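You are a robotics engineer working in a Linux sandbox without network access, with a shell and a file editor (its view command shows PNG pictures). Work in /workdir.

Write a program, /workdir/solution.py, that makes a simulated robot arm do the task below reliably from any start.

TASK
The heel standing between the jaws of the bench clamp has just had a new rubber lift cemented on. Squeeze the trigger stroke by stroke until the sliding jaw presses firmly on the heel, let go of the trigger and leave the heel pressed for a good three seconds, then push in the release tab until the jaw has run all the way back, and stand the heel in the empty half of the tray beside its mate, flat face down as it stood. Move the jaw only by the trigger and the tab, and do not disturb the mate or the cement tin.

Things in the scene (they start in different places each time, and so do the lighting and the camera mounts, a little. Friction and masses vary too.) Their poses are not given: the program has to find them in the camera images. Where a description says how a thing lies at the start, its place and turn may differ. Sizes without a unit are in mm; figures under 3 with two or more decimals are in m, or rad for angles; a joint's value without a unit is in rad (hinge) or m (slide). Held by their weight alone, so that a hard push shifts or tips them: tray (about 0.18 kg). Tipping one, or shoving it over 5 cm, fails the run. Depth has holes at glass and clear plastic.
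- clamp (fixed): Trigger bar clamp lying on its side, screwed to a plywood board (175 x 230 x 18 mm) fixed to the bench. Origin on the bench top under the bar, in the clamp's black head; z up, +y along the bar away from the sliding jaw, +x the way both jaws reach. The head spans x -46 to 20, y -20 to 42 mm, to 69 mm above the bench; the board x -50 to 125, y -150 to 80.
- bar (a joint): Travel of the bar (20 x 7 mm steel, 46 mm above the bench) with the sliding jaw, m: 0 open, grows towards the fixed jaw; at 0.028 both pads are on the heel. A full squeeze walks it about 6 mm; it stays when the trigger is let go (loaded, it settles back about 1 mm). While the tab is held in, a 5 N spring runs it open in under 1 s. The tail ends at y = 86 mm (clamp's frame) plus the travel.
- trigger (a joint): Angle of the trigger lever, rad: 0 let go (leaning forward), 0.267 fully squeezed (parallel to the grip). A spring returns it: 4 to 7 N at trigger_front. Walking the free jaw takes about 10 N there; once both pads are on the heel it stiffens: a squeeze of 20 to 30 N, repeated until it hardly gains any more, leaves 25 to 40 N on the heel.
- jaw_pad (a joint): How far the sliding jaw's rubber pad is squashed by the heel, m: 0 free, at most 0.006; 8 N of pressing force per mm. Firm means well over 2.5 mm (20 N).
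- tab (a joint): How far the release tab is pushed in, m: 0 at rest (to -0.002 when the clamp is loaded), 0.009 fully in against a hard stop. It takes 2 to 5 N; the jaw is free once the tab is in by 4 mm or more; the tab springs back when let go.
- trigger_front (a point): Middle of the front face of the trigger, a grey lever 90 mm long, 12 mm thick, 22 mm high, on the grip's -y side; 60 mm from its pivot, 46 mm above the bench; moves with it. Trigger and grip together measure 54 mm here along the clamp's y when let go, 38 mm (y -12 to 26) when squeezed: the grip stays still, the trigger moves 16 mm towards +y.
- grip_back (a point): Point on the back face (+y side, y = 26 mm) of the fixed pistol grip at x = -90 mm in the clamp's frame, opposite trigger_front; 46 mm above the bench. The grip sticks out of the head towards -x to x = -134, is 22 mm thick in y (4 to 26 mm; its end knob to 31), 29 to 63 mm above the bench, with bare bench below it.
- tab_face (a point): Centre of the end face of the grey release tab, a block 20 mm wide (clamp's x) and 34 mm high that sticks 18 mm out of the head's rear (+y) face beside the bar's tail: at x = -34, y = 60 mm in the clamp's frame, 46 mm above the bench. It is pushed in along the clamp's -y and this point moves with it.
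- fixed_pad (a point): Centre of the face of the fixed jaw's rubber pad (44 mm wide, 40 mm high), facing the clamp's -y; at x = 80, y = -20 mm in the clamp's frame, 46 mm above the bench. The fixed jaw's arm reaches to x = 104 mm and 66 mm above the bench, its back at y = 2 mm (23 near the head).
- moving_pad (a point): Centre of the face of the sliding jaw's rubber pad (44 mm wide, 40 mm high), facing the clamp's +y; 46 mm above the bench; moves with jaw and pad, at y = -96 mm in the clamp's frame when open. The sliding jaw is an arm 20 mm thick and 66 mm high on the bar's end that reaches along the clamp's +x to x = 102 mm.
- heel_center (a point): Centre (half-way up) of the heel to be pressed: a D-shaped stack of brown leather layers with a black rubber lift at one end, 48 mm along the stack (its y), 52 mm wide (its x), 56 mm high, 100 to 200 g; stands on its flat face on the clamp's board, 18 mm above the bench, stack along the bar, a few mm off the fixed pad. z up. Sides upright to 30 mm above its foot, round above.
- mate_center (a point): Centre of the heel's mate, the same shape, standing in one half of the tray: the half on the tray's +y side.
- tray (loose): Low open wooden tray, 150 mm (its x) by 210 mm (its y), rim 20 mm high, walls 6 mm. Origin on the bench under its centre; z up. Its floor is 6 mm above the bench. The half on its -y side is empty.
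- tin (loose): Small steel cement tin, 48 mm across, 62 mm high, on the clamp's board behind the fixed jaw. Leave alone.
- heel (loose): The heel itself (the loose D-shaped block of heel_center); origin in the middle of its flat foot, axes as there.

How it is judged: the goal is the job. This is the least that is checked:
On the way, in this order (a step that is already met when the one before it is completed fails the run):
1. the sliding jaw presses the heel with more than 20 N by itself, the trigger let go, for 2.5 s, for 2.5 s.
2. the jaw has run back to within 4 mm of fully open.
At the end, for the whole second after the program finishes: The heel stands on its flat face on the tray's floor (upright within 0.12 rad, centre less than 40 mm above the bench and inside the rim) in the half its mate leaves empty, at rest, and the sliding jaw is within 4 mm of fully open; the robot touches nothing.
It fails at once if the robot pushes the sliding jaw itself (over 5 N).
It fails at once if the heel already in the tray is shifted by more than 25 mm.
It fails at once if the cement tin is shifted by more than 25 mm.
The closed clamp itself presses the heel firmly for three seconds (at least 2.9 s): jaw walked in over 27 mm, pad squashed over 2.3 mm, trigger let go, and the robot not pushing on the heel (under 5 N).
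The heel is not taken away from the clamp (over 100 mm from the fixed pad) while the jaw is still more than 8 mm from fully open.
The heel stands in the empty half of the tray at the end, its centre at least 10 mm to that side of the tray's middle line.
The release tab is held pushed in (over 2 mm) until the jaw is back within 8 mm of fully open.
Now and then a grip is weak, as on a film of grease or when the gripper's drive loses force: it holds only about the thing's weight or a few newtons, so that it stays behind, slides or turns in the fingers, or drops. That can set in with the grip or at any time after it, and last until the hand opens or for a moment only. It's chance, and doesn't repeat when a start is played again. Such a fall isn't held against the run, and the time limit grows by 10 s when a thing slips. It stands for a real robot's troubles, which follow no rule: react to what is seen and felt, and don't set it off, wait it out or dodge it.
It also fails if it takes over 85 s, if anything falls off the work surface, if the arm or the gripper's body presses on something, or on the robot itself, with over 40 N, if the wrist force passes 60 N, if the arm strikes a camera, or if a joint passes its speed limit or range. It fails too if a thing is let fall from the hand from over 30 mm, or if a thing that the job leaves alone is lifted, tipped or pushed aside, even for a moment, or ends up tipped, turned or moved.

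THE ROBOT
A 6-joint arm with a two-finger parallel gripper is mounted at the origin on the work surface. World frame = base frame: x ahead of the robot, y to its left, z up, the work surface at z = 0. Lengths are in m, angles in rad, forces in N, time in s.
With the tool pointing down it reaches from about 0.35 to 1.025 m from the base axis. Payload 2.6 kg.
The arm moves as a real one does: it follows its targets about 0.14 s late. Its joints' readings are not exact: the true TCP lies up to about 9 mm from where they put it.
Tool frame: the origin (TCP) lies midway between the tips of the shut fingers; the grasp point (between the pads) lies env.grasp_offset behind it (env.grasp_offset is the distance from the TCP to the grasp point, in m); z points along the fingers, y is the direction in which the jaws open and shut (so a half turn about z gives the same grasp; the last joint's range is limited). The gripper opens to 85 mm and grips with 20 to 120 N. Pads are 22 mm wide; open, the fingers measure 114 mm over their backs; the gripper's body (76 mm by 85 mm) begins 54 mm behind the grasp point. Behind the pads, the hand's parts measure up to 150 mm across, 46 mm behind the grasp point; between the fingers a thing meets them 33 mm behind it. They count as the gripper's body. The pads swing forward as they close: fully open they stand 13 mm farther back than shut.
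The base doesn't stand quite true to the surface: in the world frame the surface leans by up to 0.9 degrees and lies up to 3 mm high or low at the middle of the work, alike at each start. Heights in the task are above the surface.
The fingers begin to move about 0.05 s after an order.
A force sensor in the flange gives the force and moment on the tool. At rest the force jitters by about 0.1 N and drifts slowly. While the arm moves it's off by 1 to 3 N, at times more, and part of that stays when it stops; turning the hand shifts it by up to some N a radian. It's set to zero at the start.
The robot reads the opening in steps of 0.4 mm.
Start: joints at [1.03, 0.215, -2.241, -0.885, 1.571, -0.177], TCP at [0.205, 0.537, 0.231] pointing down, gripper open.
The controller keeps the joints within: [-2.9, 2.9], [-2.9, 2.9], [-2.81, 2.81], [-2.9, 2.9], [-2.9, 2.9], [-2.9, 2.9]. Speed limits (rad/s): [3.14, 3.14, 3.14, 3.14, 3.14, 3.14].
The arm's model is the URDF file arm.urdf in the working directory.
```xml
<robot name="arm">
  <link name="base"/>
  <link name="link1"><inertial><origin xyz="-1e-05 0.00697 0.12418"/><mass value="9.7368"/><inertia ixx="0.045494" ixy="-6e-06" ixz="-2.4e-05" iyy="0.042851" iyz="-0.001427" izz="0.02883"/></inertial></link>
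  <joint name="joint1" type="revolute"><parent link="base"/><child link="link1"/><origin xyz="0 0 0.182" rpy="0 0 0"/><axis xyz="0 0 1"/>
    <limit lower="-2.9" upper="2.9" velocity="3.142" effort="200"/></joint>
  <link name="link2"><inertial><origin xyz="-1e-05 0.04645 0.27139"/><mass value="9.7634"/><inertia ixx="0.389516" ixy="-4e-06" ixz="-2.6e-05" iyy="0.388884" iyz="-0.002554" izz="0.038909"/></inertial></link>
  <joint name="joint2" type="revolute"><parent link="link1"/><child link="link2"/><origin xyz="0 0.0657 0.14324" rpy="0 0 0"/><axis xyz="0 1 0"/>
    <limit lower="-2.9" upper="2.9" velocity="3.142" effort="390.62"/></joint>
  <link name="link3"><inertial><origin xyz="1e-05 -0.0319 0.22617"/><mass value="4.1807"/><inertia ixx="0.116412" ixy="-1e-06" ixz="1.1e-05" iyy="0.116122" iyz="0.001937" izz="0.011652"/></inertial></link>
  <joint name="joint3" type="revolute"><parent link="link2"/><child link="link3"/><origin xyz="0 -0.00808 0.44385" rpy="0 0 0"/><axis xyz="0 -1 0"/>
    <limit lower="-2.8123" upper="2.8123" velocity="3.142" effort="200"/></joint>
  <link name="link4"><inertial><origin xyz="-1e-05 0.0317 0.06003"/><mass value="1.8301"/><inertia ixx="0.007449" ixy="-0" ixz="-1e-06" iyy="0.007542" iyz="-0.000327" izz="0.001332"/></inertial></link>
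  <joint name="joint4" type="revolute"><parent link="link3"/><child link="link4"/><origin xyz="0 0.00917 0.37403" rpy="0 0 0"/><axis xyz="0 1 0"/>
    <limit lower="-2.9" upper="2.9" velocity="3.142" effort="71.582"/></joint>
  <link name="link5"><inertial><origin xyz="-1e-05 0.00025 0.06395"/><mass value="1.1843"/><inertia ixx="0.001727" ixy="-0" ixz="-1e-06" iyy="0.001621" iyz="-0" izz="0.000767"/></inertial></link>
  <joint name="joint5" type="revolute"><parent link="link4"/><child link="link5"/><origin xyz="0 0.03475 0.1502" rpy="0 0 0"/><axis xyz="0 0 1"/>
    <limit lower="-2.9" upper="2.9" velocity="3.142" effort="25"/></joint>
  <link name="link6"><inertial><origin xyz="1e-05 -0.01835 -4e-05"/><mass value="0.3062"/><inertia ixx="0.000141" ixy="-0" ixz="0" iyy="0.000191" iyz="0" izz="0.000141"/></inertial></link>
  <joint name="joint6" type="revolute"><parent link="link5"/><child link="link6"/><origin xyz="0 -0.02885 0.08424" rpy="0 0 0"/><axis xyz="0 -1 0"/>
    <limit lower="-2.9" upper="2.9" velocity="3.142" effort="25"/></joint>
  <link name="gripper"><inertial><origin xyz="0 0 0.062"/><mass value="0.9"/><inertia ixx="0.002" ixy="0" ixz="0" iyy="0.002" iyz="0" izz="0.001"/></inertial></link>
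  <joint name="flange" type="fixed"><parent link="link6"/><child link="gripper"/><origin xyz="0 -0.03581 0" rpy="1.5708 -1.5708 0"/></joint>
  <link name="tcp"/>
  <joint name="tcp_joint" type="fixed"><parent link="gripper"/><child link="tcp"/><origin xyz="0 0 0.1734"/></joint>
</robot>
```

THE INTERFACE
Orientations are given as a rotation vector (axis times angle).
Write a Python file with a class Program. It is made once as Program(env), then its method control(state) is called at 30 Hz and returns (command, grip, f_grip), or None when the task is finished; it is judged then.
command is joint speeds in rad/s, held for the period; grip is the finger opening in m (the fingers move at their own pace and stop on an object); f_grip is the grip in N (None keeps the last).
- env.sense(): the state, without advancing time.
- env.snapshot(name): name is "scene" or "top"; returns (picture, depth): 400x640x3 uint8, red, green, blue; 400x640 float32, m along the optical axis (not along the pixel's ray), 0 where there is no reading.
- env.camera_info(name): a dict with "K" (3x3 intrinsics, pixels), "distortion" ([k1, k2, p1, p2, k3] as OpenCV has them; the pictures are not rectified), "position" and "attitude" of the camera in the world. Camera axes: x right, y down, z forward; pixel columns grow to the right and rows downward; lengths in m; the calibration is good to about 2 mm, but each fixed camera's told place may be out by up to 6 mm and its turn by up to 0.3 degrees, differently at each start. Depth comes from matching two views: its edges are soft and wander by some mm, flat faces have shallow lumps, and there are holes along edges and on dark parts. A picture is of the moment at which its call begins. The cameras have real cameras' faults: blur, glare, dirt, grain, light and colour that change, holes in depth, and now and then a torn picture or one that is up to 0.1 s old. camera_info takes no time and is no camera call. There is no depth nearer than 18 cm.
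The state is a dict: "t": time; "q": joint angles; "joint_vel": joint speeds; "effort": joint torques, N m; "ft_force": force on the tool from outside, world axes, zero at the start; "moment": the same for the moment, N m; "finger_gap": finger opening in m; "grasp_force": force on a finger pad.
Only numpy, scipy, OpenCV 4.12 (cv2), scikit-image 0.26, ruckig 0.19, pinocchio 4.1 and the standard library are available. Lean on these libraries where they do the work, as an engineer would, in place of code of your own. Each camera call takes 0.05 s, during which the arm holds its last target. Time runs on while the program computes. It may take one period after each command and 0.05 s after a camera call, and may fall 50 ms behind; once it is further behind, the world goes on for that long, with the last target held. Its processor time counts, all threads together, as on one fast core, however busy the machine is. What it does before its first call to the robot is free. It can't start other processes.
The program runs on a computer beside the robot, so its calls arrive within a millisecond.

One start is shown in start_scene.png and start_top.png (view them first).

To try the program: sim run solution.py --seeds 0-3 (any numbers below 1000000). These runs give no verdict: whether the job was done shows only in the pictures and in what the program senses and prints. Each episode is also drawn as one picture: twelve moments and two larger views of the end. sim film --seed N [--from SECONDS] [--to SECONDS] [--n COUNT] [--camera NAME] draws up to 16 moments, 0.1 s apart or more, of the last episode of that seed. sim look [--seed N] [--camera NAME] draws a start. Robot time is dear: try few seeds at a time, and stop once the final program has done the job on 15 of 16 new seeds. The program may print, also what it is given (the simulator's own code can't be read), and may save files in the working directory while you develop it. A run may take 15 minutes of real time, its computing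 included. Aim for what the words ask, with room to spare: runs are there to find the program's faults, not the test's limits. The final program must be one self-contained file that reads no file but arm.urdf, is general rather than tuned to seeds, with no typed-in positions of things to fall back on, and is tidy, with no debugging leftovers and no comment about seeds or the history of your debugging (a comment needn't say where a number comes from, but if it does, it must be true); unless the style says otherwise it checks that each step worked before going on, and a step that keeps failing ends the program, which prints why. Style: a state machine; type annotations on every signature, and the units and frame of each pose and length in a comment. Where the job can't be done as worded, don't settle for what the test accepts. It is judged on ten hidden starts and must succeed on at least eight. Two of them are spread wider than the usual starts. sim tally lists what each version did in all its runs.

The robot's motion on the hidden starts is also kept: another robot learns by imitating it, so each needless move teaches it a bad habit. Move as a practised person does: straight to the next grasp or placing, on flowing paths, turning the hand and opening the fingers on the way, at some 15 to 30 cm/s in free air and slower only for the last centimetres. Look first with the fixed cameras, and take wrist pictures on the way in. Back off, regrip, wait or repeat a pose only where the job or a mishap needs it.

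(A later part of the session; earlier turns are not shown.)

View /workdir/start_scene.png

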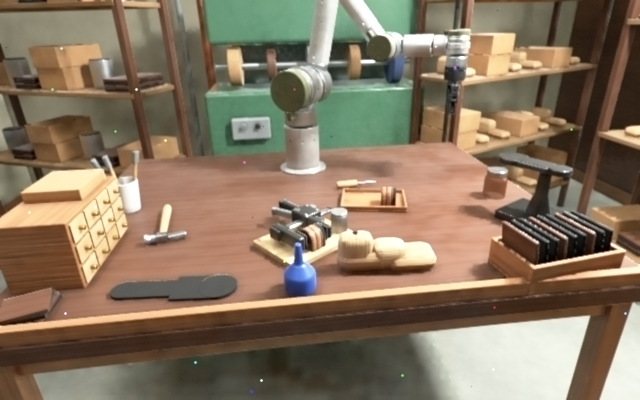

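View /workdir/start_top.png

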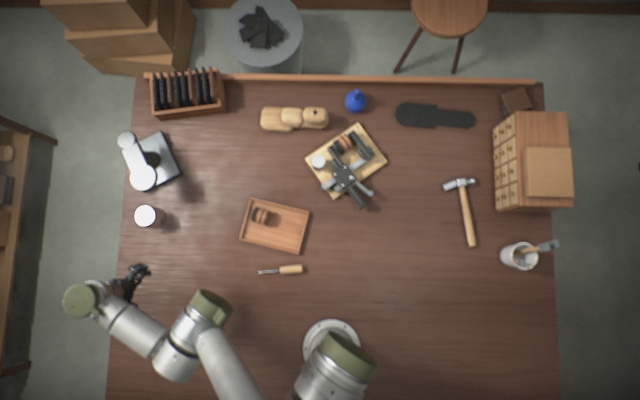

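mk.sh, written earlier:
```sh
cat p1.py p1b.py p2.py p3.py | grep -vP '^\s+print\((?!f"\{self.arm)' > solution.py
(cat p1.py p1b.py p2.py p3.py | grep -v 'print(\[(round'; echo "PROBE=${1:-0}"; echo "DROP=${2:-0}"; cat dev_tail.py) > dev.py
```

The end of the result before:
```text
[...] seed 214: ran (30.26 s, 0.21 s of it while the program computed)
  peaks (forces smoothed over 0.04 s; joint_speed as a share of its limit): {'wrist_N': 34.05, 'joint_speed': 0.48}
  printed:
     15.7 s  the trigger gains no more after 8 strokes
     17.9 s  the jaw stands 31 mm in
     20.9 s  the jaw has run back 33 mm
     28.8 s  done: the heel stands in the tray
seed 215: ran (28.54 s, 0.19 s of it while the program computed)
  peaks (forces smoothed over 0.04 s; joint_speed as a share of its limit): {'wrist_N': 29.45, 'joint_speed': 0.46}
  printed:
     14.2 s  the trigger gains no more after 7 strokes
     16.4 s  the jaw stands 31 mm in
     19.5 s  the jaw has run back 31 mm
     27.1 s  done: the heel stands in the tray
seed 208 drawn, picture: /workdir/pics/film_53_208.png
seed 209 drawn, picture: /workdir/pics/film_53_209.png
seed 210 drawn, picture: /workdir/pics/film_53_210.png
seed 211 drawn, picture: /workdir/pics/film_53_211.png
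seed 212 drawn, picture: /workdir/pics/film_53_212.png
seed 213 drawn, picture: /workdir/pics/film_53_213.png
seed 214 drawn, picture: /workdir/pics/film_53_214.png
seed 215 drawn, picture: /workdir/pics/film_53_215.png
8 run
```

```bash
cd /workdir; python3 -c "
import cv2,numpy as np,glob
a=[cv2.resize(cv2.imread(glob.glob('pics/film_*_%d.png'%i)[0])[840:990,740:1120],None,fx=2,fy=2,interpolation=cv2.INTER_CUBIC) for i in range(200,216)]
for n,o in(('a',0),('b',8)): cv2.imwrite('pics/%s.png'%n,np.vstack([np.hstack(a[k:k+2]) for k in range(o,o+8,2)]))"; sim tally | tail -25; mkdir -p dev; mv p1.py p1b.py p2.py p3.py probe*.py dev.py dev_tail.py t?.py v?.py u.py sl.py cap.py mk.sh dev/; rm -rf data __pycache__; ls
```

View /workdir/pics/a.png

View /workdir/pics/b.png

```text
versions 1-2: 7 runs
version 3, probe.py: 1 runs, on seeds 4; peak wrist force 43 N, highest fall 0 mm, largest shift of a thing to be left alone 0 mm
version 4, dev.py: 1 runs, on seeds 0; peak wrist force 32 N, highest fall 0 mm, largest shift of a thing to be left alone 0 mm
version 5, dev.py: 3 runs, on seeds 1-3; peak wrist force 44 N, highest fall 0 mm, largest shift of a thing to be left alone 0 mm
version 6, dev.py: 1 runs, on seeds 1; peak wrist force 41 N, highest fall 0 mm, largest shift of a thing to be left alone 0 mm
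version 7, dev.py: 4 runs, on seeds 10-13; peak wrist force 38 N, highest fall 56 mm, largest shift of a thing to be left alone 23 mm
version 8, dev.py: 3 runs, on seeds 13-15; peak wrist force 60 N, highest fall 74 mm, largest shift of a thing to be left alone 15 mm
version 9, dev.py: 1 runs, on seeds 1; peak wrist force 30 N, highest fall 0 mm, largest shift of a thing to be left alone 0 mm
version 10, dev.py: 4 runs, on seeds 15-18; peak wrist force 9 N, highest fall 69 mm, largest shift of a thing to be left alone 1 mm
version 11, dev.py: 2 runs, on seeds 15,17; peak wrist force 8 N, highest fall 68 mm, largest shift of a thing to be left alone 2 mm
version 12, solution.py: 8 runs, on seeds 100-107; peak wrist force 28 N, highest fall 0 mm, largest shift of a thing to be left alone 1 mm
version 13, dev.py: 2 runs, on seeds 103,105; peak wrist force 28 N, highest fall 0 mm, largest shift of a thing to be left alone 0 mm
version 14, solution.py as it stands: 16 runs, on seeds 200-215; peak wrist force 34 N, highest fall 0 mm, largest shift of a thing to be left alone 1 mm
arm.urdf
dev
pics
solution.py
start_scene.png
start_top.png
```

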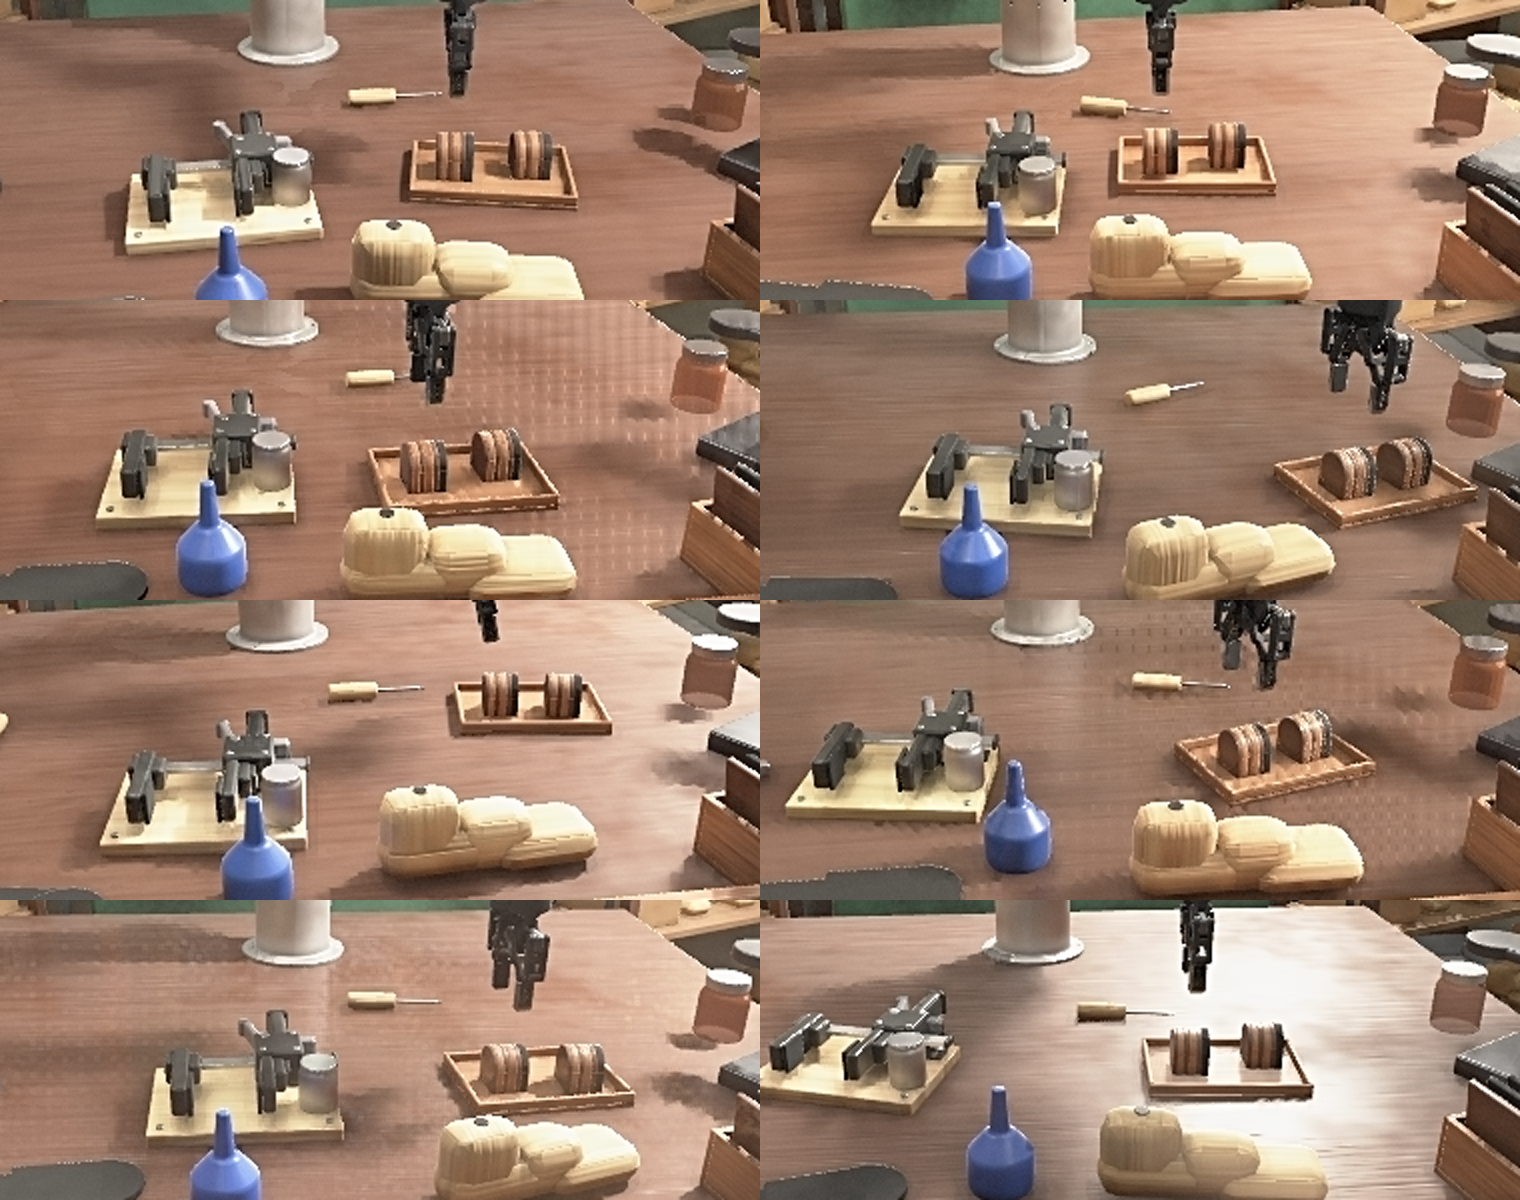

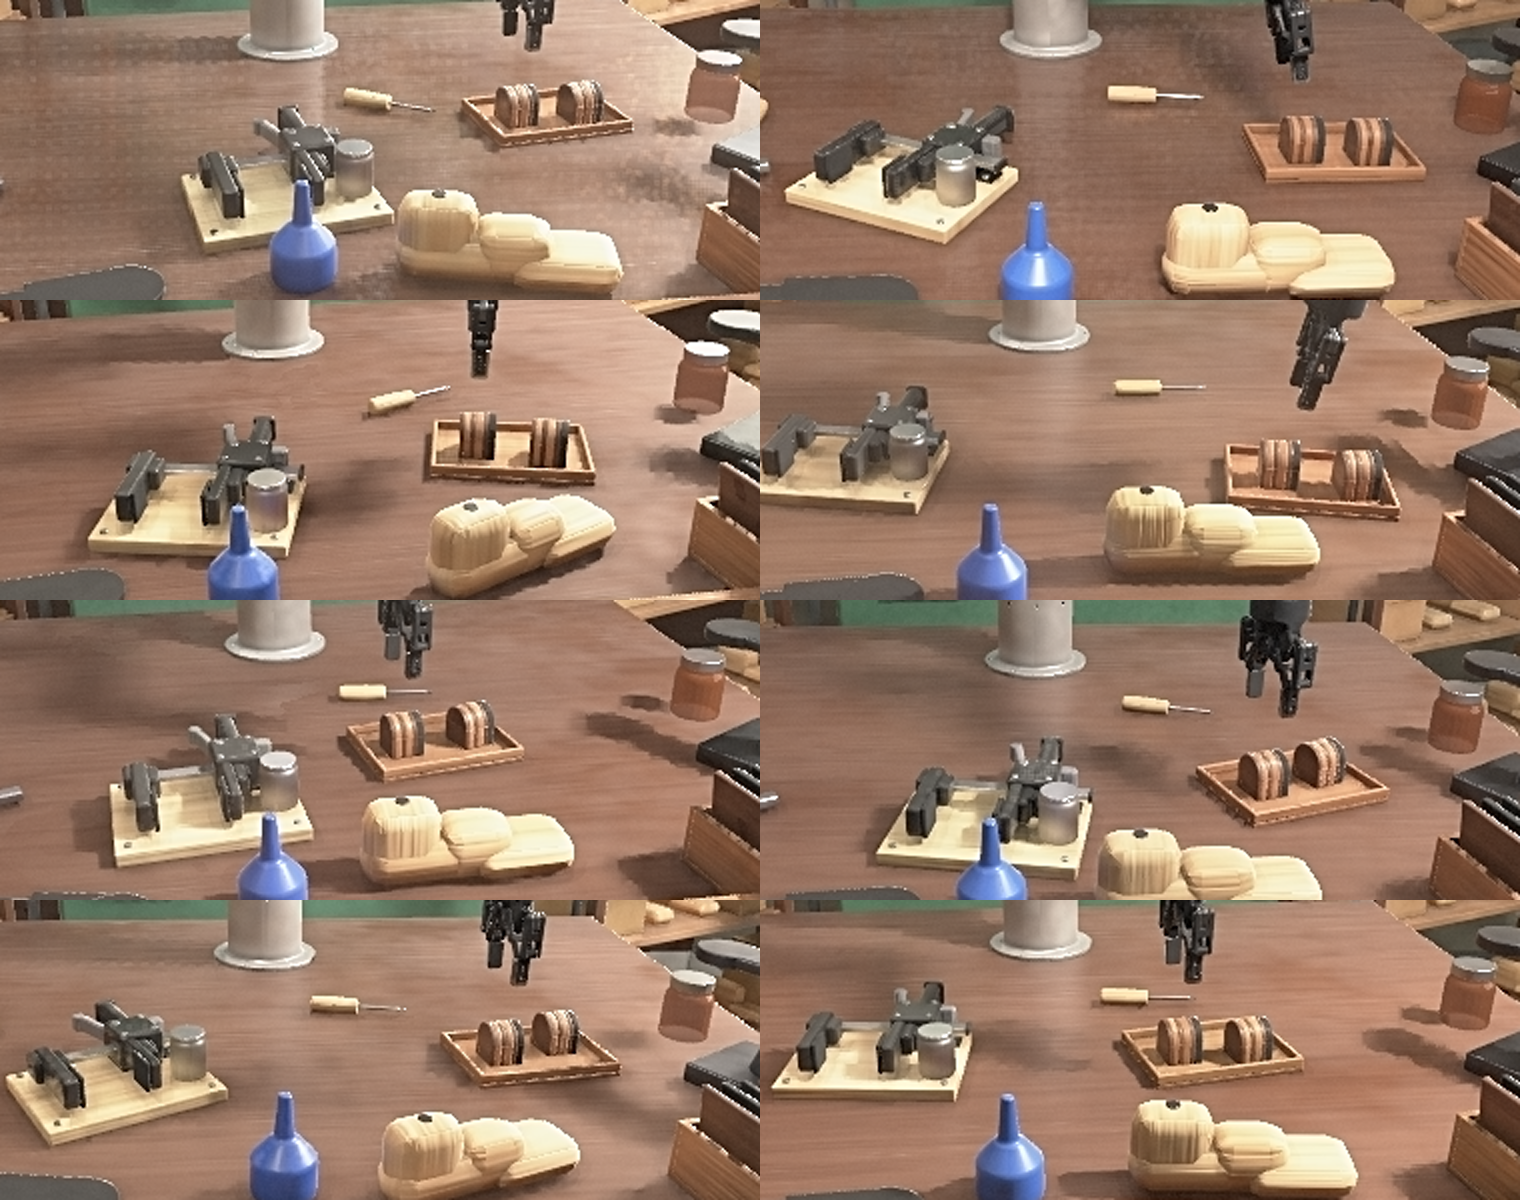

